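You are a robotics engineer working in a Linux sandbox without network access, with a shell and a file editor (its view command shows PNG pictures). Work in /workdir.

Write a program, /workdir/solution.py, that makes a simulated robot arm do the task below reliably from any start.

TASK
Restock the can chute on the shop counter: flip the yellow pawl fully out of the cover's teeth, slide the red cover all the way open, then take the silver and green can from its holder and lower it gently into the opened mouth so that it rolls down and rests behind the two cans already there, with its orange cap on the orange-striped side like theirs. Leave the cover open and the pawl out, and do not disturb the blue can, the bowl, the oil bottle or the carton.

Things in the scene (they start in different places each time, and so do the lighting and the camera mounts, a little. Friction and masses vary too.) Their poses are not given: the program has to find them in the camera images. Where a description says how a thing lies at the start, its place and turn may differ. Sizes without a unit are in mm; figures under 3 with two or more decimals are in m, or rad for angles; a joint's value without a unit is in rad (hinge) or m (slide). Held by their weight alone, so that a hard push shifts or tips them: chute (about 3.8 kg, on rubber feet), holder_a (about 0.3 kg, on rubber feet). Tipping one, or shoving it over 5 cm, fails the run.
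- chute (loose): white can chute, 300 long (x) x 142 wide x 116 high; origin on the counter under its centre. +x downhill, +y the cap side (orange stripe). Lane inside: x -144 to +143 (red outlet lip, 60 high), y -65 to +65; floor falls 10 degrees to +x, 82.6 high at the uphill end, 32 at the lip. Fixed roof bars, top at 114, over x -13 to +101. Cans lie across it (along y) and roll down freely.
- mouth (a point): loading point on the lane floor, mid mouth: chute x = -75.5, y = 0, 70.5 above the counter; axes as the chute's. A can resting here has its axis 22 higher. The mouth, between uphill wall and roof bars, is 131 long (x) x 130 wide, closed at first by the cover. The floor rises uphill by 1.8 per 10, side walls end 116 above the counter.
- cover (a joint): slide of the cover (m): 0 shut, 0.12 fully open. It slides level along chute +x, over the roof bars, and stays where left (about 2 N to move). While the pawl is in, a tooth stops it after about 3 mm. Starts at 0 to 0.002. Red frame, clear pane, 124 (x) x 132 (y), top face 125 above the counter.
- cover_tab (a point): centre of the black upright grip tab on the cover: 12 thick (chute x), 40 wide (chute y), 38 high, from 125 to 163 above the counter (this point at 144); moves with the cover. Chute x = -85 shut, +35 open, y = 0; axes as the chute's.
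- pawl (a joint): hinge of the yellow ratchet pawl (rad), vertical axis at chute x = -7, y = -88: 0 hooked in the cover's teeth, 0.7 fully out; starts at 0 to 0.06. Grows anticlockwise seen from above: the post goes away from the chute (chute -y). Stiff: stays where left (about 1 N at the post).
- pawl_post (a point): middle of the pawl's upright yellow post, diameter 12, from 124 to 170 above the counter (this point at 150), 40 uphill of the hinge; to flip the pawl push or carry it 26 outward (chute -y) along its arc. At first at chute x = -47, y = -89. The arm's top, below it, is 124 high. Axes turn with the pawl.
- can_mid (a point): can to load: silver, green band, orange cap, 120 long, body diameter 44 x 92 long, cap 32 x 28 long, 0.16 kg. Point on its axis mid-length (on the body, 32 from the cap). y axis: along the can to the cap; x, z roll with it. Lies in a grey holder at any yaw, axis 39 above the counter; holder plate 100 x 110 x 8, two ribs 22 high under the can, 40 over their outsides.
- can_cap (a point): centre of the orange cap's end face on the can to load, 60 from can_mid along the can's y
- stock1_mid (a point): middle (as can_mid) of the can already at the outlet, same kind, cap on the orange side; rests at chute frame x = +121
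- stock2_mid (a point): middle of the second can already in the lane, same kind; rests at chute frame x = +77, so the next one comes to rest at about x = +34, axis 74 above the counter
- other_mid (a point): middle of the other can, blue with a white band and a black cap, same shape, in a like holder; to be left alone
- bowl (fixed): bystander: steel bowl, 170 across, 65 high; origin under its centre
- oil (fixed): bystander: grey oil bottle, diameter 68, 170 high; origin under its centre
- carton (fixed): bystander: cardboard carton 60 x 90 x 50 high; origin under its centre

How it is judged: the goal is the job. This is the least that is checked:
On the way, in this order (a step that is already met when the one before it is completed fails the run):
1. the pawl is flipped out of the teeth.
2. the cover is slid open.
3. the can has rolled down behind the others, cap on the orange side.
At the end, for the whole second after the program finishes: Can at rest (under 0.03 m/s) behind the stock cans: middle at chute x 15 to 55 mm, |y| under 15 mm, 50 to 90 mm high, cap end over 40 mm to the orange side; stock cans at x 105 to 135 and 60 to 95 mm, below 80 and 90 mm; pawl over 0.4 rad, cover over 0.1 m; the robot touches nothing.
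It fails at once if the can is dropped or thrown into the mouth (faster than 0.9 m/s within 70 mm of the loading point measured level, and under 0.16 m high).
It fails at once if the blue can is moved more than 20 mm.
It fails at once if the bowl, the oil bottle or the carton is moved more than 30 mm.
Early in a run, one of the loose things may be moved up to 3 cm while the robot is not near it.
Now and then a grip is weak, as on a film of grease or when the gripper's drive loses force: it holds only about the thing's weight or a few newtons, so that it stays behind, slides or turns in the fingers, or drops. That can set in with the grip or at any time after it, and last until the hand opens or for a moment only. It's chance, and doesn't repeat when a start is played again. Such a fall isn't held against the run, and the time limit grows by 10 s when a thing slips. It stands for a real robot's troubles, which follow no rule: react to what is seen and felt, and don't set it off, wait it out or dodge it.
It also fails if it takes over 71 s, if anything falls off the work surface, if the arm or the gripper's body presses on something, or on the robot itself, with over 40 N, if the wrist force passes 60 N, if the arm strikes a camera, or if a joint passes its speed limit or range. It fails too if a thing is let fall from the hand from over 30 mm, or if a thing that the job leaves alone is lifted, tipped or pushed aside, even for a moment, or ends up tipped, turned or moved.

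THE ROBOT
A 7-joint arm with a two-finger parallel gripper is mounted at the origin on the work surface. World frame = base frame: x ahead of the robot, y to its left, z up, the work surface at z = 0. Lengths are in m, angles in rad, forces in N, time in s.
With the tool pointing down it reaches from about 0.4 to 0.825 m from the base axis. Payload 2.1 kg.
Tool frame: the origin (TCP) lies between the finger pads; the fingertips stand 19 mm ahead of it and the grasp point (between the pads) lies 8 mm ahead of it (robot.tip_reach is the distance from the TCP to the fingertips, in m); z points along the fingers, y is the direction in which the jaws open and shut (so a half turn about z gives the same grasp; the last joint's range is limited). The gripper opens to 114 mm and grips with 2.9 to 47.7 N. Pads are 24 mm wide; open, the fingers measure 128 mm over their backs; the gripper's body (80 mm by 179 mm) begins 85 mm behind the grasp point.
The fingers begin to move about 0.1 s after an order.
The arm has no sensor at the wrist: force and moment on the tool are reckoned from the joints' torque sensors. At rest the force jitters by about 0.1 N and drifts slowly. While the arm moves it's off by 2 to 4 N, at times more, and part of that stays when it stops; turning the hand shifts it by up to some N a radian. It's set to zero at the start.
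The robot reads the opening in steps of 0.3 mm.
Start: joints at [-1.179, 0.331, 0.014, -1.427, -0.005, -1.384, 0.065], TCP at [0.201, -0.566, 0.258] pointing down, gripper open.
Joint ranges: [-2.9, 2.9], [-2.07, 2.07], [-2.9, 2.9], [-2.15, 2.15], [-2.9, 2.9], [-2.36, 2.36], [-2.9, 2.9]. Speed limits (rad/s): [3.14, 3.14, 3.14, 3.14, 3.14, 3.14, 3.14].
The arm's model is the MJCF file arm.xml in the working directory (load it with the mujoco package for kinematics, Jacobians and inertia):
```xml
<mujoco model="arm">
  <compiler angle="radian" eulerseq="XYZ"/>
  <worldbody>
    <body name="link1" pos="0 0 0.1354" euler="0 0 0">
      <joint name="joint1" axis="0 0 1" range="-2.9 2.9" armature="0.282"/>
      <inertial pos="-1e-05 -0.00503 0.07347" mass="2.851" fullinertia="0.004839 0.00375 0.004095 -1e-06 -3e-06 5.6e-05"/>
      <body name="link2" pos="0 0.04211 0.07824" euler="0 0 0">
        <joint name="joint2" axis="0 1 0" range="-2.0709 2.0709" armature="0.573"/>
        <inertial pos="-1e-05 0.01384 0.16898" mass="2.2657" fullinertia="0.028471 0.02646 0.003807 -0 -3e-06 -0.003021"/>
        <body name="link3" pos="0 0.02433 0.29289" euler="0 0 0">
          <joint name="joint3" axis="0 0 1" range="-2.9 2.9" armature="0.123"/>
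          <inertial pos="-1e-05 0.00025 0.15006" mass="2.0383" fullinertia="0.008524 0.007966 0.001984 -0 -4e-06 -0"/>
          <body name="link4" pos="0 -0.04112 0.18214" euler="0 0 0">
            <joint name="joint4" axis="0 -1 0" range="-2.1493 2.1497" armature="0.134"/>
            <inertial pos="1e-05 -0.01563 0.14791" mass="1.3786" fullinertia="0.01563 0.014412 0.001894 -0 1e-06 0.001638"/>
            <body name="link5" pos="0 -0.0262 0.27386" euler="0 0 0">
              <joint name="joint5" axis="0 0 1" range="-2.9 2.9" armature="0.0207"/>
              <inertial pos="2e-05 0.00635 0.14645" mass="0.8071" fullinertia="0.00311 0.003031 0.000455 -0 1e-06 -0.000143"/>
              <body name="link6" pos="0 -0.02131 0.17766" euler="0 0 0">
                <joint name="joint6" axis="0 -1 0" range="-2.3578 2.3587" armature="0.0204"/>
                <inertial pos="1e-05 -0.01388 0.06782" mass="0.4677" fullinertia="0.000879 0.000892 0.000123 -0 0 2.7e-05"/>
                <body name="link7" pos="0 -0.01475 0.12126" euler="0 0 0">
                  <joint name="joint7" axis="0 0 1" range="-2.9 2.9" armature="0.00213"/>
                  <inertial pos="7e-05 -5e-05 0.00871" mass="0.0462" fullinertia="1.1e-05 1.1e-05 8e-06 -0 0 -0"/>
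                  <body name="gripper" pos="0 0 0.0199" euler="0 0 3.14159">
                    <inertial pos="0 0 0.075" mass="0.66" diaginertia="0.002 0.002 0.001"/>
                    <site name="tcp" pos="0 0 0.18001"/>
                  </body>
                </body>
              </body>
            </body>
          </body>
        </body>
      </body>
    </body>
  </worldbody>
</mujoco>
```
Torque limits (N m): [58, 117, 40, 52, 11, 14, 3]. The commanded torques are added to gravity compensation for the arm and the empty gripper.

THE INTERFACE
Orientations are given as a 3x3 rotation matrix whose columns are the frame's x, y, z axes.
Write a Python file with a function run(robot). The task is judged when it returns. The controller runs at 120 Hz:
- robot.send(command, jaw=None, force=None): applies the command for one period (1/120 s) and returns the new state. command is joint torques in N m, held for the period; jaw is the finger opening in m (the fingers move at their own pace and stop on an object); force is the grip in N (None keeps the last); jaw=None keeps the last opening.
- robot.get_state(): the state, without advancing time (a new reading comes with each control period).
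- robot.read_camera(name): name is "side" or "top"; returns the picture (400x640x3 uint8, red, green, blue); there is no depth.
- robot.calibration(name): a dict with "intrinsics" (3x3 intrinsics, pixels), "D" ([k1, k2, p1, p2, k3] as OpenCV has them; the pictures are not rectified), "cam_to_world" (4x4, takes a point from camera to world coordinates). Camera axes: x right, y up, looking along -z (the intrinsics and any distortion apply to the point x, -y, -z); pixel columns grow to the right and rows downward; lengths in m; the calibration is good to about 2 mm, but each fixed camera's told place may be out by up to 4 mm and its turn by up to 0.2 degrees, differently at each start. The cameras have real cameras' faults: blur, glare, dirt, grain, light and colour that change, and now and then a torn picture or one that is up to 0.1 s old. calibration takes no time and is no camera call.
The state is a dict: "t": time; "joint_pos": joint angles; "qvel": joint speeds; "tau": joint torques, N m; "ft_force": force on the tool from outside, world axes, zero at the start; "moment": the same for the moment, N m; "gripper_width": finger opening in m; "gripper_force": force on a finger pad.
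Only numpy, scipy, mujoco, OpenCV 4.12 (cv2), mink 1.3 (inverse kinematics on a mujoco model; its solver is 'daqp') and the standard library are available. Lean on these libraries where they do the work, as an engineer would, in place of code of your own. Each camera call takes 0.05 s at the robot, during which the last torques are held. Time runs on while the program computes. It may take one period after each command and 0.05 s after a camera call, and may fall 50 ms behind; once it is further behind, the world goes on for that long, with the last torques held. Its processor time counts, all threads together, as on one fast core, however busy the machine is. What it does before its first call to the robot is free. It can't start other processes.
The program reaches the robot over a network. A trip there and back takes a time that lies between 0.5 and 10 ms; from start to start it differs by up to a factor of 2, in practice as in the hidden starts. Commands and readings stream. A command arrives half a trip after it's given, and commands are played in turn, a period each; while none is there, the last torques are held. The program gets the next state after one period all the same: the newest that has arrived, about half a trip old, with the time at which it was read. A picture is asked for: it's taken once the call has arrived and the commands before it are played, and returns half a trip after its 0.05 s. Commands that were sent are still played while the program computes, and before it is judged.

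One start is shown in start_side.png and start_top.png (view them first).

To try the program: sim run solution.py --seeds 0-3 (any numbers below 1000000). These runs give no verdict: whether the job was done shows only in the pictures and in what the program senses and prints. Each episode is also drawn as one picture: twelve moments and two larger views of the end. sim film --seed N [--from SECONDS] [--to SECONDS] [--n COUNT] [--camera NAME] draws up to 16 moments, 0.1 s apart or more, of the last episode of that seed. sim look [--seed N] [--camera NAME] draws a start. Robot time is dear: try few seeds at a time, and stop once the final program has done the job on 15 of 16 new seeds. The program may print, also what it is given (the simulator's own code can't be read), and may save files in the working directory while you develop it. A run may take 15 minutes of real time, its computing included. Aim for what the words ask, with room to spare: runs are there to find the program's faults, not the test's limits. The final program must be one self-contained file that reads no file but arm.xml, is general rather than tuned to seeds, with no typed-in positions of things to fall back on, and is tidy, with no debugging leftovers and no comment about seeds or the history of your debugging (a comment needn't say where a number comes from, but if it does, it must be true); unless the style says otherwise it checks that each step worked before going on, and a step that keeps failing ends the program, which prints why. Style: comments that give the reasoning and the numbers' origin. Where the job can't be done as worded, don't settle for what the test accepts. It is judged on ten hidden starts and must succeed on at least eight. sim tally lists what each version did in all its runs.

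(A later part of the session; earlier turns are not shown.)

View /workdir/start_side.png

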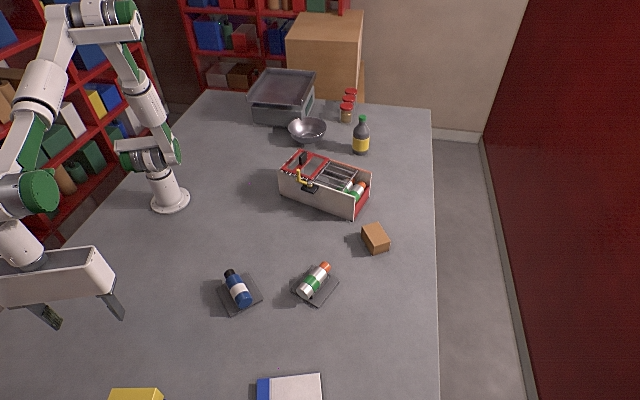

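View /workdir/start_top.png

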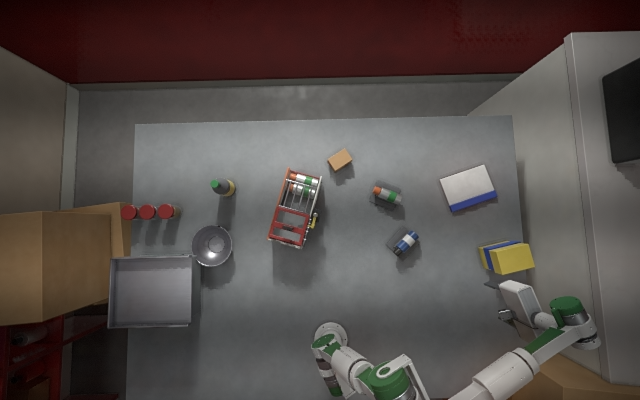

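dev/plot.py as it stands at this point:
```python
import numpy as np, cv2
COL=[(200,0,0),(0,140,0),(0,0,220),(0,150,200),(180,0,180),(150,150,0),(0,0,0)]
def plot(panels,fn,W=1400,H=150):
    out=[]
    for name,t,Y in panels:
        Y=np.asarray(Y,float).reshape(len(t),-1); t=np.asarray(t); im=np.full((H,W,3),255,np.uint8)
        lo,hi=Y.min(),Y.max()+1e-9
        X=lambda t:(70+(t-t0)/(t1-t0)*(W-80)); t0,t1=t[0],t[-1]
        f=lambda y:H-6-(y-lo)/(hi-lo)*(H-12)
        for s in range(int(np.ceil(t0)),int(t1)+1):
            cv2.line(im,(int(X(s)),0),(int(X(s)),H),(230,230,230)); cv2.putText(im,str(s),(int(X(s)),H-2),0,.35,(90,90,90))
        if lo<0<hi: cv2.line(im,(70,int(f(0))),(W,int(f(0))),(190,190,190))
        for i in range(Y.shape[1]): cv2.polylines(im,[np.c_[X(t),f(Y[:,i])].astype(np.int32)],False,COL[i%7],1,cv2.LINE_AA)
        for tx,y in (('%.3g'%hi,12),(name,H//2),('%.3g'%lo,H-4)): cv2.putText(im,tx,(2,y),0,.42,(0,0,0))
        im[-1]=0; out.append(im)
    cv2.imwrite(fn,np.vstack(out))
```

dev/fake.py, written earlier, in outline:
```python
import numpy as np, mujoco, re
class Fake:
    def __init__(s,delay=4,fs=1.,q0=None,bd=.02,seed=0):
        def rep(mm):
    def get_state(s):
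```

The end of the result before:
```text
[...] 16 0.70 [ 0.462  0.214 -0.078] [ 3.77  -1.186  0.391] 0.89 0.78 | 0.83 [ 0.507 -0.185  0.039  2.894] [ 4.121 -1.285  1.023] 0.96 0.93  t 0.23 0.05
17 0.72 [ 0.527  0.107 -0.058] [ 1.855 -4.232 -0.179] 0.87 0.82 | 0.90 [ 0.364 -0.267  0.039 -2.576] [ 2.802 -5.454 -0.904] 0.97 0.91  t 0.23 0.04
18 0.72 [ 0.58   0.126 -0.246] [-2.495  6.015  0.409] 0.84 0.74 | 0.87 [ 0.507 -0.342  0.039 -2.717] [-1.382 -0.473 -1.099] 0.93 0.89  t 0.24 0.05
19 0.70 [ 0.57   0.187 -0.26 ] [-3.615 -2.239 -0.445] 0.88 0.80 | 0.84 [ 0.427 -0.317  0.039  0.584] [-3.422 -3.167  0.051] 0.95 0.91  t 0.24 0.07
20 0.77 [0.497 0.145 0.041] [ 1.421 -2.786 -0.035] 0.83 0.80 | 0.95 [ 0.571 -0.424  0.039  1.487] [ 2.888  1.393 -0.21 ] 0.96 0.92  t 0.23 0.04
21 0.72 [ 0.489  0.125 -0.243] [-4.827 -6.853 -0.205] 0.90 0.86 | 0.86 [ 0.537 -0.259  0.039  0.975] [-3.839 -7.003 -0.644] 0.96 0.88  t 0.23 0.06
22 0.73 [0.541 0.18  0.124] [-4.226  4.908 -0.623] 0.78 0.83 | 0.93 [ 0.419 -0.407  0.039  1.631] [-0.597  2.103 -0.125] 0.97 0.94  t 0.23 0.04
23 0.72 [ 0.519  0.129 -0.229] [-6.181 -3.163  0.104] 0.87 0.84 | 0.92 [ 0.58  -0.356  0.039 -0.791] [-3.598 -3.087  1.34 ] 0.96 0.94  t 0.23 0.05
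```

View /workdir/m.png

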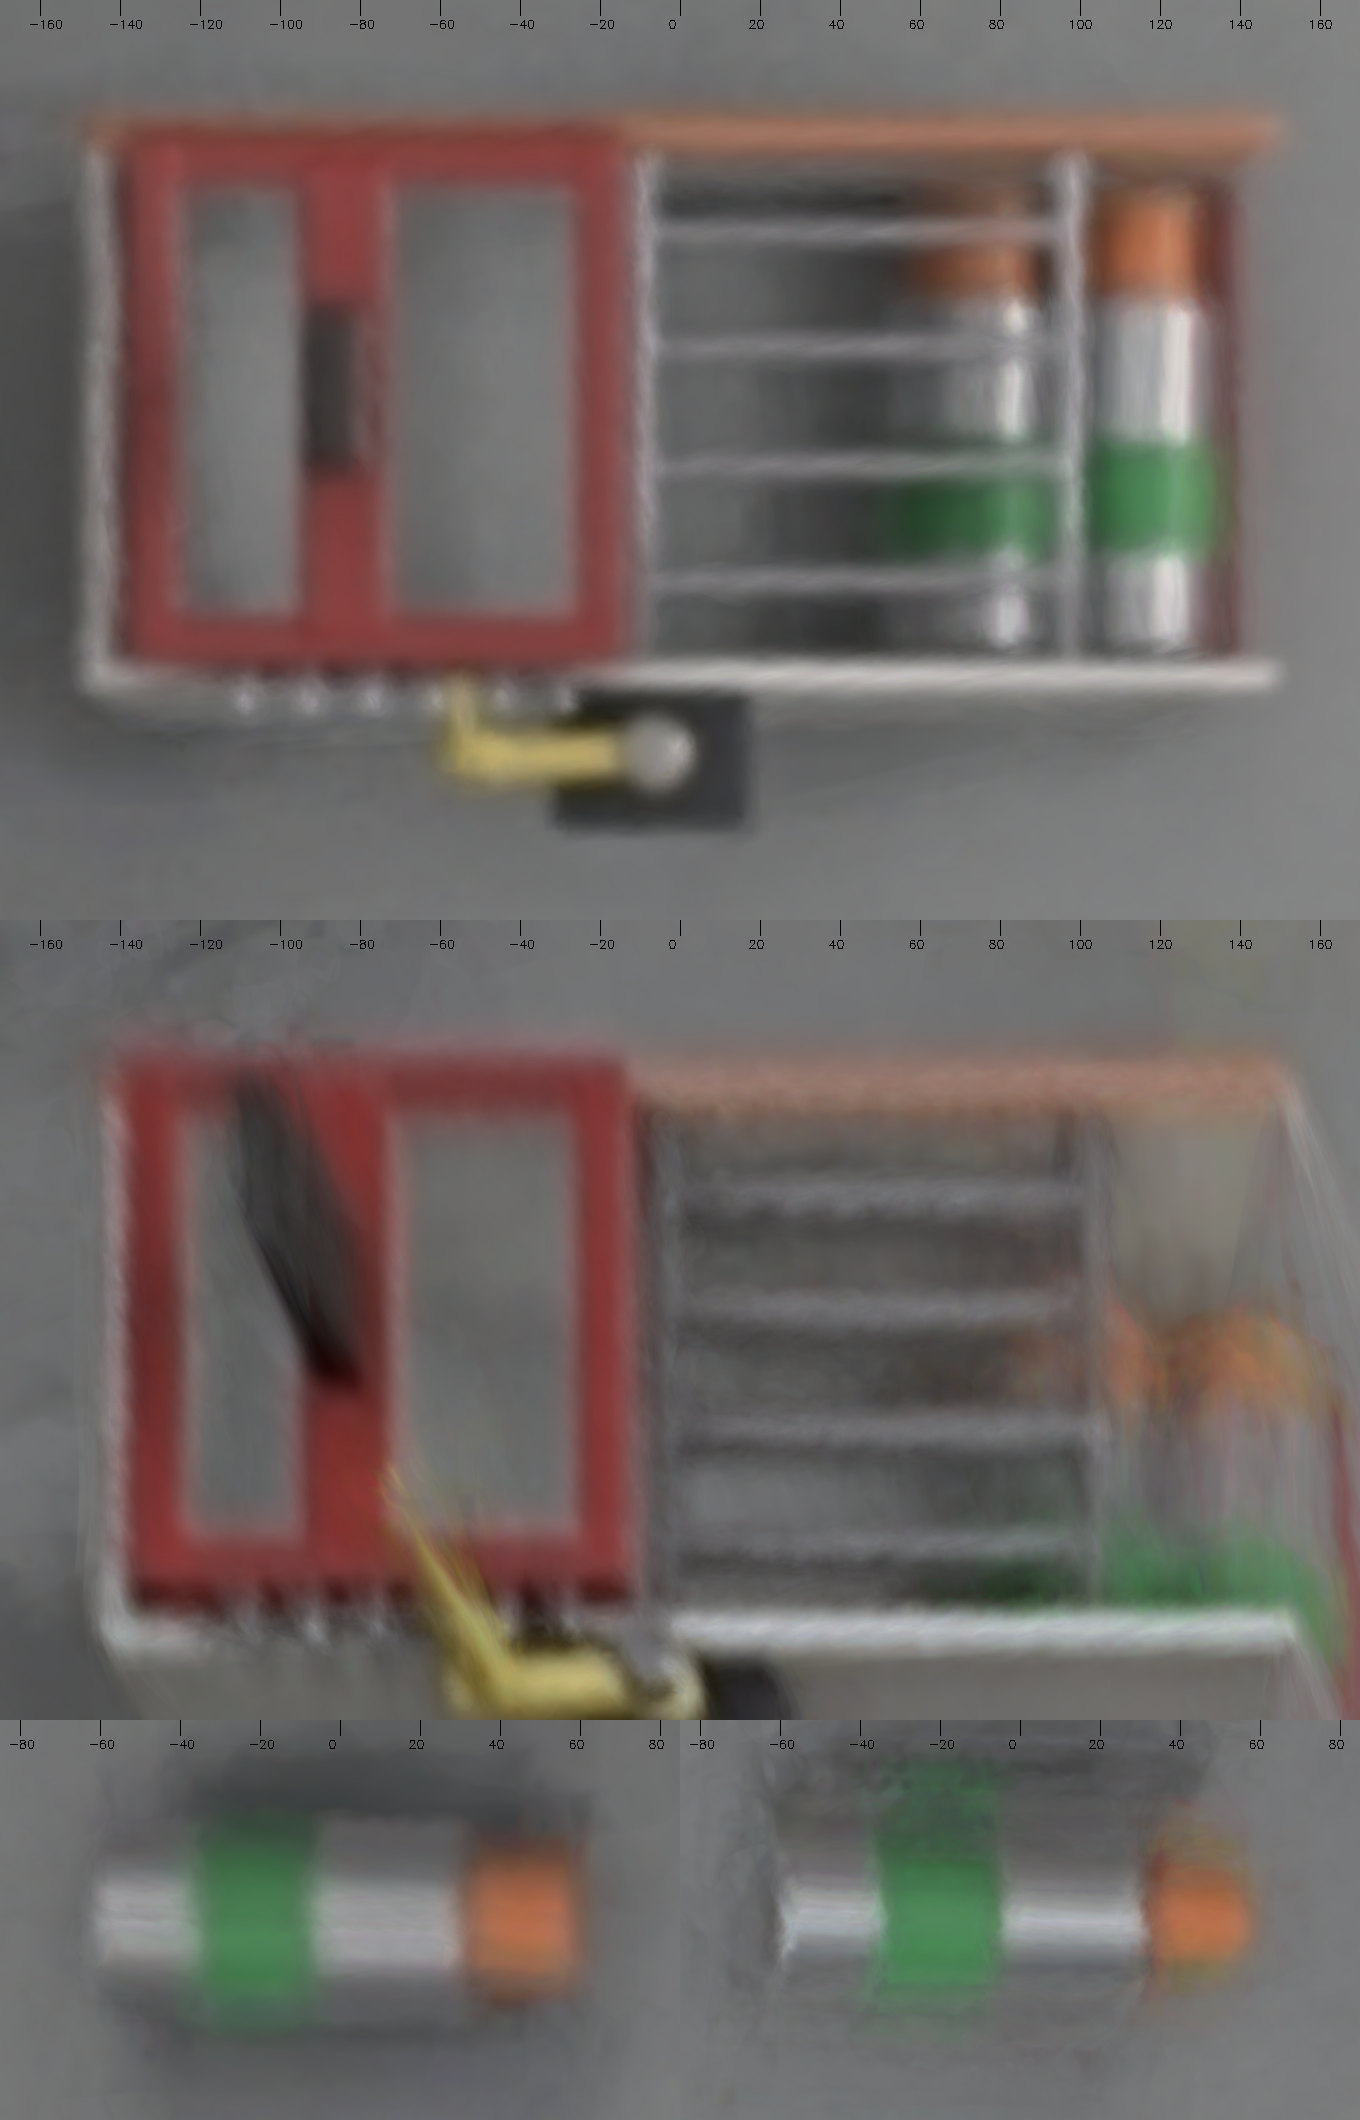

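```bash
cd /workdir; cat > solution.py <<'E'
"""Restock the can chute: pawl out, cover open, can lowered into the mouth.

The can has 5 mm to spare at each end in the lane, and either camera alone may
be out by more than that. So the cameras find things roughly, the fingers then
measure the chute by its tab, and that measurement corrects the cameras before
they locate the can.

Lengths are in m and angles in rad, except where a docstring says mm.
"""
import itertools

import cv2
import mink
import mujoco
import numpy as np
from scipy.optimize import least_squares

cv2.setNumThreads(1)

DT = 1 / 120
UP = np.array([0.0, 0.0, 1.0])

# Sizes from the task description.
PAWL_OUT = 0.7
COVER_OPEN = 0.12
CAN_RADIUS = 0.022
CAN_WEIGHT = 0.16 * 9.81
HOLDER_AXIS = 0.039

# The tallest things (pawl post, oil bottle) end at 0.17, and a can that has
# swung upright in the fingers hangs 0.07 below them.
TRAVEL_HEIGHT = 0.25


class Failure(Exception):
    """A step did not work; the message says why."""


class Slipped(Failure):
    """The can has left the fingers."""


def rot_z(angle):
    c, s = np.cos(angle), np.sin(angle)
    return np.array([[c, -s, 0], [s, c, 0], [0, 0, 1]])


def rot_x(angle):
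    c, s = np.cos(angle), np.sin(angle)
    return np.array([[1, 0, 0], [0, c, -s], [0, s, c]])


def wrap(angle):
    return (angle + np.pi) % (2 * np.pi) - np.pi


# --------------------------------------------------------------------------
# What things look like
#
# A shape is a list of convex parts (corners, paint), the hindmost first. Only
# strong colours are matched, because white, grey and silver change with every
# shadow and reflection; PLAIN parts are there to hide what is behind them.
# Sizes that the description leaves out (band, frame bars, roof bars, pawl arm)
# were measured in rectified camera pictures.
#
# chute state: x, y, yaw, cover slide, pawl angle
# can state:   x, y, z, yaw, tilt (the cap points along its y; tilt raises it)
# --------------------------------------------------------------------------
RED, ORANGE, GREEN, YELLOW, PLAIN = (255, 0, 0), (190, 0, 0), (0, 255, 0), (0, 0, 255), (0, 0, 0)


def box(xs, ys, zs):
    """Corners of a box, from its extents in mm."""
    return np.array(list(itertools.product(xs, ys, zs))) / 1000


def drum(radius, ys):
    """Corners of a cylinder along y, from its radius and ends in mm."""
    angles = np.linspace(0, 2 * np.pi, 16, endpoint=False)
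    return np.array([(radius * np.cos(a), y, radius * np.sin(a))
                     for a in angles for y in ys]) / 1000


CAN = [(drum(22, (-60, -35)), PLAIN), (drum(22, (-35, -5)), GREEN),
       (drum(22, (-5, 32)), PLAIN), (drum(16, (32, 60)), ORANGE)]
HOUSING = [(box((143, 150), (-65, 65), (6, 60)), RED),
           (box((-150, 150), (-71, -65), (6, 116)), PLAIN),
           *[(box((-13, 101), (y - 1.5, y + 1.5), (111, 114)), PLAIN) for y in (-45, -15, 15, 45)],
           (box((96, 101), (-65, 65), (110, 114)), PLAIN),
           (box((-150, 150), (65, 71), (116,)), ORANGE)]
COVER = [*[(box(xs, (-66, 66), (120, 125)), RED) for xs in ((-139, -127), (-96, -74), (-27, -15))],
         *[(box((-139, -15), ys, (120, 125)), RED) for ys in ((-66, -54), (54, 66))],
         (box((-91, -79), (-20, 20), (125, 163)), PLAIN)]
PAWL_HINGE = np.array([-0.007, -0.088, 0.0])
PAWL = [(box((-51, -9), (-5, 5), (117, 124)), YELLOW),
        (drum(6, (124, 170))[:, [0, 2, 1]] - [0.040, 0, 0], YELLOW)]
FINGERS = [(box(xs, (-12, 12), (-11, 85)), PLAIN) for xs in ((-30, -22), (22, 30))]
PALM = [(box((-90, 90), (-40, 40), (85, 150)), PLAIN)]


def placed(shape, rotation, origin):
    return [(corners @ rotation.T + origin, paint) for corners, paint in shape]


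def hindmost_first(shape, eye):
    return sorted(shape, key=lambda part: -np.linalg.norm(part[0].mean(0) - eye))


def on_chute(chute, x, y, z):
    """World position of a point given in mm in the chute's frame."""
    return rot_z(chute[2]) @ [x, y, z] / 1000 + [chute[0], chute[1], 0]


def can_in_lane(chute, x):
    """State of a can that lies properly on the lane's floor at chute x (mm)."""
    slope = np.radians(10)
    height = 70.5 - (x + 75.5) * np.tan(slope) + 22 / np.cos(slope)
    return np.r_[on_chute(chute, x, 0, height), chute[2], 0]


def axes(state):
    """Orientation of a can, or of the hand when it is square to that can."""
    return rot_z(state[3]) @ rot_x(state[4])


def can_shape(can, eye):
    return hindmost_first(placed(CAN, axes(can), can[:3]), eye)


def chute_shape(chute, eye, cans=(77, 121)):
    stock = [part for x in cans for part in can_shape(can_in_lane(chute, x), eye)]
    parts = (HOUSING + placed(COVER, np.eye(3), [chute[3], 0, 0])
             + placed(PAWL, rot_z(chute[4]), PAWL_HINGE))
    return stock + placed(parts, rot_z(chute[2]), [chute[0], chute[1], 0])


def draw(shape, project, corner, size, blur=0.9):
    """Paint a shape into a window of a picture, four times oversampled."""
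    canvas = np.zeros((size[1] * 4, size[0] * 4, 3), np.uint8)
    pixels = (project(np.vstack([corners for corners, _ in shape])) - corner) * 4 + 1.5
    pixels = np.rint(pixels * 16).astype(np.int32)
    for corners, paint in shape:
        outline, pixels = pixels[:len(corners)], pixels[len(corners):]
        cv2.fillConvexPoly(canvas, cv2.convexHull(outline), paint, shift=4)
    canvas = cv2.resize(canvas, tuple(size), interpolation=cv2.INTER_AREA)
    return cv2.GaussianBlur(canvas.astype(np.float32) / 255, (0, 0), blur)


# --------------------------------------------------------------------------
# Seeing
# --------------------------------------------------------------------------
CELL = 0.004  # about one pixel on the counter


def plane(height):
    """A level grid of points over the counter ahead of the robot."""
    x, y = np.meshgrid(np.arange(0.2, 0.92, CELL), np.arange(-0.7, 0.6, CELL))
    return np.dstack([x, y, np.full_like(x, height)])


class Camera:
    def __init__(self, robot, name):
        self.robot, self.name = robot, name
        calibration = robot.calibration(name)
        self.matrix = np.array(calibration["intrinsics"])
        self.distortion = calibration["D"]
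        pose = np.array(calibration["cam_to_world"])
        self.rotation, self.eye = pose[:3, :3] * [1, -1, -1], pose[:3, 3]
        self.colours = None

    def project(self, points):
        """OpenCV's lens model, without the Jacobians that cv2.projectPoints also computes."""
        x, y, z = np.moveaxis((points - self.eye) @ self.rotation, -1, 0)
        x, y = x / z, y / z
        k1, k2, p1, p2, k3 = self.distortion
        r2 = x * x + y * y
        radial = 1 + r2 * (k1 + r2 * (k2 + r2 * k3))
        bent = np.stack([x * radial + 2 * p1 * x * y + p2 * (r2 + 2 * x * x),
                         y * radial + 2 * p2 * x * y + p1 * (r2 + 2 * y * y)], -1)
        return bent * self.matrix.diagonal()[:2] + self.matrix[:2, 2]

    def sample(self, picture, points):
        return cv2.remap(picture, self.project(points).astype(np.float32), None, cv2.INTER_LINEAR)

    def look(self):
        """Record how red (or orange), green and yellow each pixel is."""
        # The median of three pictures drops a torn one and calms the grain.
        frames = [self.robot.read_camera(self.name) for _ in range(3)]
        picture = np.median(frames, axis=0).astype(np.float32)
        # The grey counter serves as the reference for exposure and colour cast.
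        picture /= np.median(self.sample(picture, plane(0)[::4, ::4]), axis=(0, 1))
        r, g, b = cv2.split(picture)
        self.colours = cv2.merge([r - g - 0.5 * abs(g - b), g - np.maximum(r, b),
                                  g - b - 1.2 * abs(r - g)]).clip(0)

    def window(self, shape, margin=6):
        """Corner, size and content of the part of the picture around a shape."""
        pixels = self.project(np.vstack([corners for corners, _ in shape]))
        limit = np.array(self.colours.shape[1::-1])
        low = np.clip(pixels.min(0).astype(int) - margin, 0, limit - 1)
        high = np.clip(pixels.max(0).astype(int) + margin + 2, low + 1, limit)
        return low, high - low, self.colours[low[1]:high[1], low[0]:high[0]]

    def correct(self, seen, true):
        """Shift the camera as little as possible so that `seen` turns into `true`."""
        ray = (seen - self.eye) / np.linalg.norm(seen - self.eye)
        error = true - seen
        self.eye = self.eye + error - ray * (ray @ error)


def search(cameras, shape, height):
    """Find a shape at any place and yaw on a level plane: (score, x, y, yaw).

    The score is the worst camera's correlation, so that a look-alike at another
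    height, which the cameras put in different places, scores low.
    """
    grid = plane(height)
    half = int(max(np.hypot(*corners.T[:2]).max() for corners, _ in shape) / CELL) + 3
    size = (2 * half + 1,) * 2
    red_less_green = np.float32([1, -1, 0])
    maps = [cv2.GaussianBlur(c.sample(c.colours, grid) @ red_less_green, (0, 0), 1) for c in cameras]
    # The constant keeps the grain on the bare counter from correlating well.
    norms = [np.sqrt(cv2.boxFilter(m * m, -1, size, normalize=False) + 0.3) for m in maps]
    found = []
    for yaw in np.radians(np.arange(-180, 180, 10)):
        template = draw(placed(shape, rot_z(yaw), 0), lambda p: p[:, :2] / CELL, -half, size, 1.5)
        template = template @ red_less_green
        template = (template - template.mean()) / (template.std() * size[0])
        scores = np.min([cv2.filter2D(m, -1, template) / n for m, n in zip(maps, norms)], axis=0)
        _, score, _, (column, row) = cv2.minMaxLoc(scores)
        found.append((score, *grid[row, column, :2], yaw))
    return max(found)


def fit(cameras, shape_of, guess, steps):
    """Refine a state until its drawing matches the pictures: (state, match).

    `steps` holds, for each entry of the state, a change worth about half a pixel,
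    or 0 to keep it. `match` is the share of the colour nearby that is explained.
    """
    guess = np.array(guess, float)
    basis = np.diag(steps)[np.array(steps) > 0]
    windows = [camera.window(shape_of(guess, camera.eye)) for camera in cameras]

    def residual(change):
        errors = []
        for camera, (corner, size, seen) in zip(cameras, windows):
            drawn = draw(shape_of(guess + change @ basis, camera.eye), camera.project, corner, size)
            # Each colour's strength depends on the light, so it is fitted too.
            gain = np.einsum("ijk,ijk->k", drawn, seen) / (np.einsum("ijk,ijk->k", drawn, drawn) + 1e-6)
            errors.append((drawn * gain - seen).ravel() / (np.linalg.norm(seen) + 1e-9))
        return np.concatenate(errors)

    def jacobian(change):
        return np.stack([residual(change + e) - residual(change - e) for e in np.eye(len(basis))], 1) / 2

    result = least_squares(residual, np.zeros(len(basis)), jacobian, x_scale=4, max_nfev=10, ftol=1e-3)
    return guess + result.x @ basis, 1 - 2 * result.cost / len(cameras)


def best_fit(cameras, shape_of, guesses, steps):
    return max((fit(cameras, shape_of, guess, steps) for guess in guesses), key=lambda found: found[1])


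# --------------------------------------------------------------------------
# Moving
#
# hand pose: x, y, z of the grasp point, yaw, tilt, spin. Yaw and tilt are those
# of a can held squarely, so the jaws close along the x axis of axes(pose). Spin
# is 0 or pi and picks one of the two equal grasps.
# --------------------------------------------------------------------------
class Arm:
    # Joint friction, fitted to a recorded move.
    DRY = np.array([1.05, 4.25, 0.7, 2.2, 0.22, 0.26, 0.05])
    VISCOUS = np.array([2.0, 2.0, 1.8, 1.1, 0.8, 0.75, 0.25])
    # The gears have play: qvel is the motor's speed, joint_pos the link's angle.
    # Within the play a motor has only its own inertia, which with the network's
    # delay limits its damping; more damping comes from the link's speed. The
    # gains are rounded from a tuning on a model with play, friction and delay.
    STIFFNESS = np.array([340, 1400, 280, 330, 23, 33, 7])
    MOTOR_DAMPING = np.array([13, 30, 3.5, 7.5, 0.9, 0.9, 0.03])
    LINK_DAMPING = np.array([6, 19, 3.5, 9.5, 0.65, 0.8, 0.02])
    INTEGRAL_RATE = 2.5
    DEAD_BAND = np.array([0.7, 0, 0.7, 0, 1, 1, 1]) / 1000  # against hunting in the play
    TOOL_AXES = np.array([[0, 1, 0], [1, 0, 0], [0, 0, -1]])
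    GRASP_AHEAD = 0.008
    COLLISION = 20  # N: half of what the arm may press with

    def __init__(self, robot):
        self.robot = robot
        self.model = mujoco.MjModel.from_xml_path("arm.xml")
        self.data = mujoco.MjData(self.model)
        self.plan = mink.Configuration(self.model)
        self.reach = mink.FrameTask("tcp", "site", position_cost=1, orientation_cost=0.3)
        # The spare degree of freedom keeps joint 3 at zero: elbow up.
        self.elbow = mink.PostureTask(self.model, cost=[0, 0, 0.05, 0, 0, 0, 0], gain=0.02)
        self.elbow.set_target(np.zeros(7))
        self.state = robot.get_state()
        self.force = np.zeros(3)
        self.jaw = self.grip = None
        self.carrying = False
        self.speed, self.error, self.integral = np.zeros((3, 7))
        self.plan.update(np.array(self.state["joint_pos"]))
        position = self.position()
        jaw_axis = self.data.site("tcp").xmat.reshape(3, 3)[:, 1]
        self.pose = np.r_[position, np.arctan2(jaw_axis[1], jaw_axis[0]), 0, 0]

    @property
    def width(self):
        return self.state["gripper_width"]

    def position(self):
        """Where the grasp point really is."""
        self.data.qpos[:] = self.state["joint_pos"]
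        mujoco.mj_fwdPosition(self.model, self.data)
        tcp = self.data.site("tcp")
        return tcp.xpos + self.GRASP_AHEAD * tcp.xmat.reshape(3, 3)[:, 2]

    def send(self, torque):
        if self.carrying:
            jacobian = np.zeros((3, 7))
            mujoco.mj_jacSite(self.model, self.data, jacobian, None, self.model.site("tcp").id)
            torque = torque + CAN_WEIGHT * jacobian[2]
        self.state = self.robot.send(torque, jaw=self.jaw, force=self.grip)
        self.force += 0.15 * (self.state["ft_force"] - self.force)

    def follow(self, pose):
        """One control period towards a pose close to the last one."""
        self.pose = pose
        rotation = axes(pose) @ rot_z(pose[5]) @ self.TOOL_AXES
        self.reach.set_target(mink.SE3.from_rotation_and_translation(
            mink.SO3.from_matrix(rotation), pose[:3] - self.GRASP_AHEAD * rotation[:, 2]))
        error = self.plan.q - self.state["joint_pos"]
        speed = mink.solve_ik(self.plan, [self.reach, self.elbow], DT, "daqp", damping=1e-4)
        # The limits (rad/s^2, rad/s) are above what planned moves need.
        acceleration = np.clip((speed.clip(-2.5, 2.5) - self.speed) / DT, -10, 10)
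        self.speed = self.speed + acceleration * DT
        self.plan.integrate_inplace(self.speed, DT)

        # What the integral has learnt is mostly friction: let it go when a joint reverses.
        direction = np.tanh(self.speed / 0.01)
        stale = (self.integral * direction < 0) & (error * direction > 0)
        self.integral *= 1 - 0.15 * abs(direction) * stale
        excess = error - error.clip(-self.DEAD_BAND, self.DEAD_BAND)
        self.integral += self.INTEGRAL_RATE * self.STIFFNESS * excess * DT
        self.integral = self.integral.clip(-2 * self.DRY, 2 * self.DRY)

        self.position()
        torque = np.zeros(7)
        mujoco.mj_mulM(self.model, self.data, torque, acceleration)
        torque += self.VISCOUS * self.speed + 0.9 * self.DRY * direction
        torque += self.STIFFNESS * error + self.integral
        torque += self.MOTOR_DAMPING * (self.speed - self.state["qvel"])
        torque += self.LINK_DAMPING * ((error - self.error) / DT).clip(-0.2, 0.2)
        self.error = error
        self.send(torque)

    def hold(self, seconds):
        for _ in range(round(seconds / DT)):
            self.follow(self.pose)

    def rest(self):
        """Leave the arm to its own friction, which holds it while no commands come."""
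        self.hold(0.2)  # also outlasts a picture that is 0.1 s old
        self.integral[:] = 0
        self.send(np.zeros(7))

    def move(self, position, turn=None, speed=0.3, touch=None):
        """Go in a straight line, at a peak of `speed`; `turn` is (yaw, tilt, spin).

        With `touch`, stop and return True once that force (N) opposes the move.
        """
        start = self.pose
        change = np.r_[position, start[3:] if turn is None else turn] - start
        distance = np.linalg.norm(change[:3])
        swing = wrap(np.arctan2(position[1], position[0]) - np.arctan2(start[1], start[0]))
        twist = max(abs(change[3] + change[5] - swing), 2 * abs(change[4]))
        # A minimum-jerk move peaks at 1.875 d/T and 5.8 d/T^2; allow 2 rad/s and 1.3 m/s^2.
        duration = max(1.875 * distance / speed, 1.875 * twist / 2, np.sqrt(5.8 * distance / 1.3),
                       np.sqrt(twist), 0.25)
        heading = change[:3] / max(distance, 1e-9)
        bias = self.force.copy()
        for u in np.linspace(0, 1, round(duration / DT) + 1)[1:]:
            self.follow(start + change * u ** 3 * (10 - 15 * u + 6 * u * u))
            opposed = (bias - self.force) @ heading
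            if touch and opposed > touch:
                self.hold(0.05)
                return True
            if -self.force @ heading > self.COLLISION:
                self.hold(0.05)
                self.move(self.position() - 0.005 * heading)
                raise Failure("the hand ran into something")
        return False

    def rise(self):
        if self.pose[2] < TRAVEL_HEIGHT - 0.01:
            self.move([*self.pose[:2], TRAVEL_HEIGHT])

    def travel(self, position, turn):
        """Go over the top of everything to above a position."""
        self.rise()
        self.move([*position[:2], TRAVEL_HEIGHT], turn, speed=0.7)

    def set_jaws(self, opening, grip=None):
        """Open or close the jaws, and wait until they stand still."""
        self.jaw, self.grip = opening, grip
        self.hold(0.15)  # they start 0.1 s late
        for _ in range(20):
            before = self.width
            self.hold(0.075)
            if abs(self.width - before) < 0.0005:
                break

    def feel(self):
        """The grasp point's mean position over a moment."""
        positions = []
        for _ in range(18):
            self.follow(self.pose)
            positions.append(self.position())
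        return np.mean(positions, axis=0)


# --------------------------------------------------------------------------
# The job
# --------------------------------------------------------------------------
class Job:
    # The grasp point in the can's frame. Along the can it lies between the middle
    # (0) and the body's centre (-14 mm), as the centre of mass must. 2 mm below
    # the axis leaves the uphill fingertip about 3 mm above the sloping floor.
    GRASP = np.array([0, -0.007, -0.002])
    LOAD_X = -75.5  # mm: the middle of the mouth
    REST_X = 34     # mm: where the loaded can comes to rest

    def __init__(self, robot):
        self.arm = Arm(robot)
        self.top, self.side = self.cameras = [Camera(robot, "top"), Camera(robot, "side")]
        # Where the arm starts it hides nothing from either camera.
        self.lookout = self.arm.pose.copy()
        self.chute = None

    def look(self, cameras):
        self.arm.rest()
        for camera in cameras:
            camera.look()

    def survey(self):
        """Stand back and see the chute, its cover and its pawl with both cameras."""
        if np.linalg.norm(self.arm.pose[:2] - self.lookout[:2]) > 0.01:
            self.arm.travel(self.lookout, self.lookout[3:])
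        self.look(self.cameras)
        known = self.chute
        if known is None:
            # The frame is nearly symmetric: the fit tells which way the chute runs.
            _, x, y, yaw = search(self.cameras, placed(COVER, np.eye(3), [0.077, 0, 0]), 0.123)
            guesses = [[x + 0.077 * np.cos(a), y + 0.077 * np.sin(a), a, 0.001, 0.03]
                       for a in (yaw, wrap(yaw + np.pi))]
            steps = [0.0015, 0.0015, 0.015, 0, 0]
        else:
            guesses, steps = [known], [0.0015, 0.0015, 0.015, 0, 0]
        views, matches = zip(*[best_fit([c], chute_shape, guesses, steps) for c in self.cameras])
        print('survey', views, matches)  #DBG
        if min(matches) < 0.3 or np.linalg.norm(views[0][:2] - views[1][:2]) > 0.025:
            raise Failure("the chute is not seen clearly")
        self.chute = np.mean(views, axis=0)
        # A place known by touch is better than the cameras', unless the chute has moved.
        if known is not None and np.linalg.norm(self.chute[:2] - known[:2]) < 0.004:
            self.chute = known
        for camera, view in zip(self.cameras, views):
            camera.correct(on_chute(view, 0, 0, 120), on_chute(self.chute, 0, 0, 120))

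    def track_chute(self):
        """Follow the chute if it has been moved; the arm hides it from the top camera."""
        shifts = itertools.product((-0.02, 0, 0.02), repeat=2)
        guesses = [self.chute + [dx, dy, 0, 0, 0] for dx, dy in shifts]
        seen, match = best_fit([self.side], chute_shape, guesses, [0.0015, 0.0015, 0.015, 0, 0])
        print('track', seen - self.chute, match)  #DBG
        if match > 0.3 and np.linalg.norm((seen - self.chute)[:3] * [1, 1, 0.1]) > 0.003:
            self.chute = seen

    def pawl_angle(self, cameras):
        guesses = [[*self.chute[:4], angle] for angle in (0.1, 0.4, PAWL_OUT)]
        return best_fit(cameras, chute_shape, guesses, [0, 0, 0, 0, 0.05])[0][4]

    def flip_pawl(self):
        """Straddle the post and sweep it to its stop with the inside of a finger."""
        arm, gap = self.arm, 40

        def post(angle, outward=0):
            return on_chute(self.chute, -7 - 40 * np.cos(angle), -88 - 40 * np.sin(angle) - outward, 150)

        arm.jaw = gap / 1000
        arm.travel(on_chute(self.chute, -47, -30, 0), [self.chute[2] + np.pi / 2, 0, 0])
        self.look([self.side])
        self.track_chute()
        start = post(self.chute[4])
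        arm.move(start + 0.045 * UP, [self.chute[2] + np.pi / 2, 0, 0])
        if arm.move(start, speed=0.1, touch=8):
            raise Failure("a finger came down on the pawl's post")
        # 10 mm past the stop covers the cameras' error; the wrist yields that at a few N.
        slack = gap / 2 - 6
        arm.move(post(PAWL_OUT, slack + 10), speed=0.07, touch=8)
        print('pawl lag', rot_z(-self.chute[2]) @ (arm.feel() - post(PAWL_OUT, slack)))  #DBG
        arm.move(post(PAWL_OUT))
        arm.move(post(PAWL_OUT) + 0.05 * UP)
        arm.move(on_chute(self.chute, -85, 0, 200))
        self.look([self.side])
        self.chute[4] = self.pawl_angle([self.side])
        print('pawl', self.chute[4])  #DBG
        if self.chute[4] < 0.55:
            raise Failure(f"the pawl is only at {self.chute[4]:.2f} rad")

    def open_cover(self):
        """Slide the cover to its stop, measuring the chute's place on the way."""
        arm, chute = self.arm, self.chute
        along, across, _ = rot_z(chute[2]).T
        tab = on_chute(chute, -85 + 1000 * chute[3], 0, 150)

        # Pinching the tab's 40 mm width pulls the yielding hand onto the lane's centre line.
        arm.jaw = 0.07
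        arm.move(tab + 0.05 * UP, [chute[2] + np.pi / 2, 0, 0])
        if arm.move(tab, speed=0.1, touch=8):
            raise Failure("a finger came down on the cover's tab")
        arm.set_jaws(0, 20)
        offset = across * ((arm.feel() - tab) @ across)
        print('tab', offset @ across, arm.width)  #DBG
        # Measured again from there, the hand no longer leans on one finger.
        arm.move(tab + offset)
        offset = across * ((arm.feel() - tab) @ across)
        width = arm.width
        print('tab', offset @ across, width, arm.state['gripper_force'])  #DBG
        arm.set_jaws(0.07)
        if abs(width - 0.040) > 0.002:
            raise Failure("the fingers did not close on the tab")

        # With the jaws along the slide a finger pushes the tab face on.
        arm.move(tab + offset, [chute[2], 0, 0])
        arm.set_jaws(0, 15)
        stop = on_chute(chute, 35, 0, 150) + offset
        blocked = arm.move(stop - 0.008 * along, speed=0.15, touch=12)
        if not blocked:
            arm.move(stop + 0.018 * along, speed=0.06, touch=8)
        beyond = (arm.feel() - stop) @ along
        print('stop', blocked, beyond, (arm.pose[:3] - stop) @ along, arm.width)  #DBG
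        arm.integral[:] = 0
        arm.move(arm.position())
        arm.set_jaws(0.04)
        if blocked or abs(beyond) > 0.011:
            chute[3] = min(COVER_OPEN + beyond, COVER_OPEN)
            raise Failure("the cover did not reach its stop")
        offset += along * beyond
        chute[:2] += offset[:2]
        chute[3] = COVER_OPEN
        for camera in self.cameras:
            camera.correct(tab, tab + offset)

    def check_open(self):
        """Confirm from the last survey that the cover is open and the pawl out."""
        guesses = [[*self.chute[:3], slide, self.chute[4]] for slide in np.linspace(0, COVER_OPEN, 7)]
        self.chute[3] = best_fit(self.cameras, chute_shape, guesses, [0, 0, 0, 0.0015, 0])[0][3]
        self.chute[4] = self.pawl_angle(self.cameras)
        print('open', self.chute)  #DBG

    def find_can(self):
        # The stock cans look the same: blank what the chute accounts for.
        for camera in self.cameras:
            shape = chute_shape(self.chute, camera.eye)
            corner, size, seen = camera.window(shape)
            seen[draw(shape, camera.project, corner, size, blur=1.5) > 0.05] = 0
        score, x, y, yaw = search(self.cameras, CAN, HOLDER_AXIS + 0.006)
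        views = [fit([c], can_shape, [x, y, HOLDER_AXIS, yaw, 0], [0.0015, 0.0015, 0, 0.03, 0]) for c in self.cameras]
        print('can', score, views, fit(self.cameras, can_shape, views[0][0], [.0015, .0015, .0015, .03, .03]))  #DBG
        return np.mean([v for v, _ in views], axis=0)

    def load(self):
        arm = self.arm
        can = self.find_can()
        bearing = np.arctan2(can[1], can[0])
        twist = wrap(can[3] - bearing)
        spin = 0 if twist > 0 else np.pi
        grasp = can[:3] + axes(can) @ self.GRASP
        arm.jaw = 0.07
        arm.travel(grasp, [bearing + twist, 0, spin])
        arm.move(grasp + 0.05 * UP)
        arm.move(grasp, speed=0.08, touch=8)
        print('at grasp', axes(can).T @ (arm.feel() - grasp))  #DBG
        arm.set_jaws(0, 40)
        held = axes(can).T @ (can[:3] - arm.feel())
        print('held', held, arm.width, arm.state['gripper_force'])  #DBG
        arm.carrying = True
        goal = can_in_lane(self.chute, self.LOAD_X)
        target = goal[:3] - axes(goal) @ (held * [0, 1, 1])
        arm.travel(target, [goal[3], 0, spin])
        arm.move([*target[:2], 0.165])
        self.look([self.side])
        hand = arm.position()

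        def in_hand(state, eye):
            can = np.r_[hand + axes(goal) @ state[:3], goal[3], state[3]]
            far, near = hindmost_first(placed(FINGERS, axes(goal), hand), eye)
            return chute_shape(self.chute, eye) + [far] + can_shape(can, eye) + [near] + placed(PALM, axes(goal), hand)
        print('inhand', fit([self.side], in_hand, [0, held[1], held[2], 0], [0.0015, 0.0015, 0, 0.03]))  #DBG
        touched = arm.move(target - 0.001 * UP, speed=0.06, touch=6)
        print('down', touched, axes(goal).T @ (arm.feel() - target))  #DBG
        arm.carrying = False
        arm.set_jaws(0.052)
        arm.move(arm.pose[:3] + 0.05 * UP, speed=0.08)

    def run(self):
        self.survey()
        self.flip_pawl()
        self.open_cover()
        self.survey()
        self.check_open()
        self.load()
        self.survey()
        self.check_open()


def run(robot):
    try:
        Job(robot).run()
    except Failure as failure:
        print(f"Stopped: {failure}")
E
cat > dev/wrap.py <<'E'

import pickle as _p, builtins as _b
np.set_printoptions(precision=4,suppress=True,linewidth=200,legacy='1.25')
_run=run
class _R:
    def __init__(s,r): s.r=r; s.log=[]; s.pics=[]; s.t=0
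    def __getattr__(s,k): return getattr(s.r,k)
    def send(s,u,jaw=None,force=None):
        a=_J[0].arm
        jaw,force=_fault(s,a,jaw,force)
        st=s.r.send(u,jaw=jaw,force=force); s.t=st['t']
        s.log.append(dict(st,cmd=u,pose=a.pose.copy(),pos=a.position(),F=a.force.copy(),err=a.error)); return st
    def read_camera(s,n):
        im=s.r.read_camera(n); j=_J[0]; s.pics.append((s.t,n,im,None if j.chute is None else j.chute.copy(),getattr(j,n).eye.copy(),j.arm.position(),j.arm.pose.copy())); return im
def _fault(s,a,jaw,force): return jaw,force
_J=[]; _i=Job.__init__
def _init(s,r): _J[:]=[s]; _i(s,r)
Job.__init__=_init
def run(robot):
    global print
    r=_R(robot); print=lambda *a:_b.print('%.1f'%r.t,*a)
    try: _run(r)
    finally:
        cal={n:robot.calibration(n) for n in ('side','top')}; k='%d'%(abs(cal['top']['cam_to_world'][0][3])*1e6); print('KEY',k)
        _p.dump((cal,r.pics,r.log),open('data/run_%s.pkl'%k,'wb'))
E
cat > dev/go.sh <<'E'
cd /workdir; cat solution.py dev/wrap.py $2 > dev/t.py; sim run dev/t.py --seeds $1 > o.txt; cat o.txt
python - <<'F'
import re,os
for b in re.split(r'(?m)^(?=seed \d+:)',open('o.txt').read()):
    m=re.match(r'seed (\d+):.*KEY (\d+)',b,re.S)
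    if m: os.rename(f'data/run_{m[2]}.pkl',f'data/r{m[1]}.pkl')
F
E
cat > dev/pl.py <<'E'
import pickle,sys,numpy as np; from plot import plot
cal,pics,log=pickle.load(open(f'data/r{sys.argv[1]}.pkl','rb'))
if len(sys.argv)>2: log=[l for l in log if float(sys.argv[2])<l['t']<float(sys.argv[3])]
g=lambda k:np.array([l[k] for l in log]); t=g('t')
plot([('pos',t,g('pos')),('e mm',t,(g('pos')-np.roll(g('pose')[:,:3],1,0)).clip(-.015,.015)*1e3),('qerr',t,g('err')),('vel',t,g('qvel')),('cmd',t,g('cmd')),('F',t,g('F')),('M',t,g('moment')),('w',t,g('gripper_width')),('gf',t,g('gripper_force'))],'m.png',W=1700)
E
python - <<'E'
import sys,time; sys.path.insert(0,'dev')
from fake import Fake; from solution import *
r=Fake(); a=Arm(r); print(a.pose, np.arctan2(a.pose[1],a.pose[0]))
for p,t in (([.5,.1],[1.57,0,0]),([.45,.2],[-.3,0,0]),([.4,-.3],[-3.7,0,np.pi]),([.45,.1],[.3,0,np.pi])):
    t0=time.time(); s=r.d.time; a.travel(p,t); print(a.state['joint_pos'].round(2),a.position(),(time.time()-t0)/(r.d.time-s))
E
```

```text
[ 0.20406797 -0.56470946  0.24830057 -2.79760166  0.          0.        ] -1.2240301548979358
[ 0.27  0.14  0.01 -1.66 -0.   -1.34 -2.87] [0.50015726 0.09962933 0.24999623] 0.032570542217632954
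[ 0.49  0.11  0.   -1.7  -0.   -1.34 -0.78] [0.45037729 0.19974981 0.25051684] 0.0320658582835213
[-0.56  0.13 -0.01 -1.68  0.   -1.33 -1.58] [ 0.40068236 -0.29878038  0.24974664] 0.031104723662236777
[ 2.91 -0.64 -1.27 -2.16 -0.83 -1.61 -2.9 ] [0.29361164 0.21413796 0.12294534] 0.03250349012177108
```

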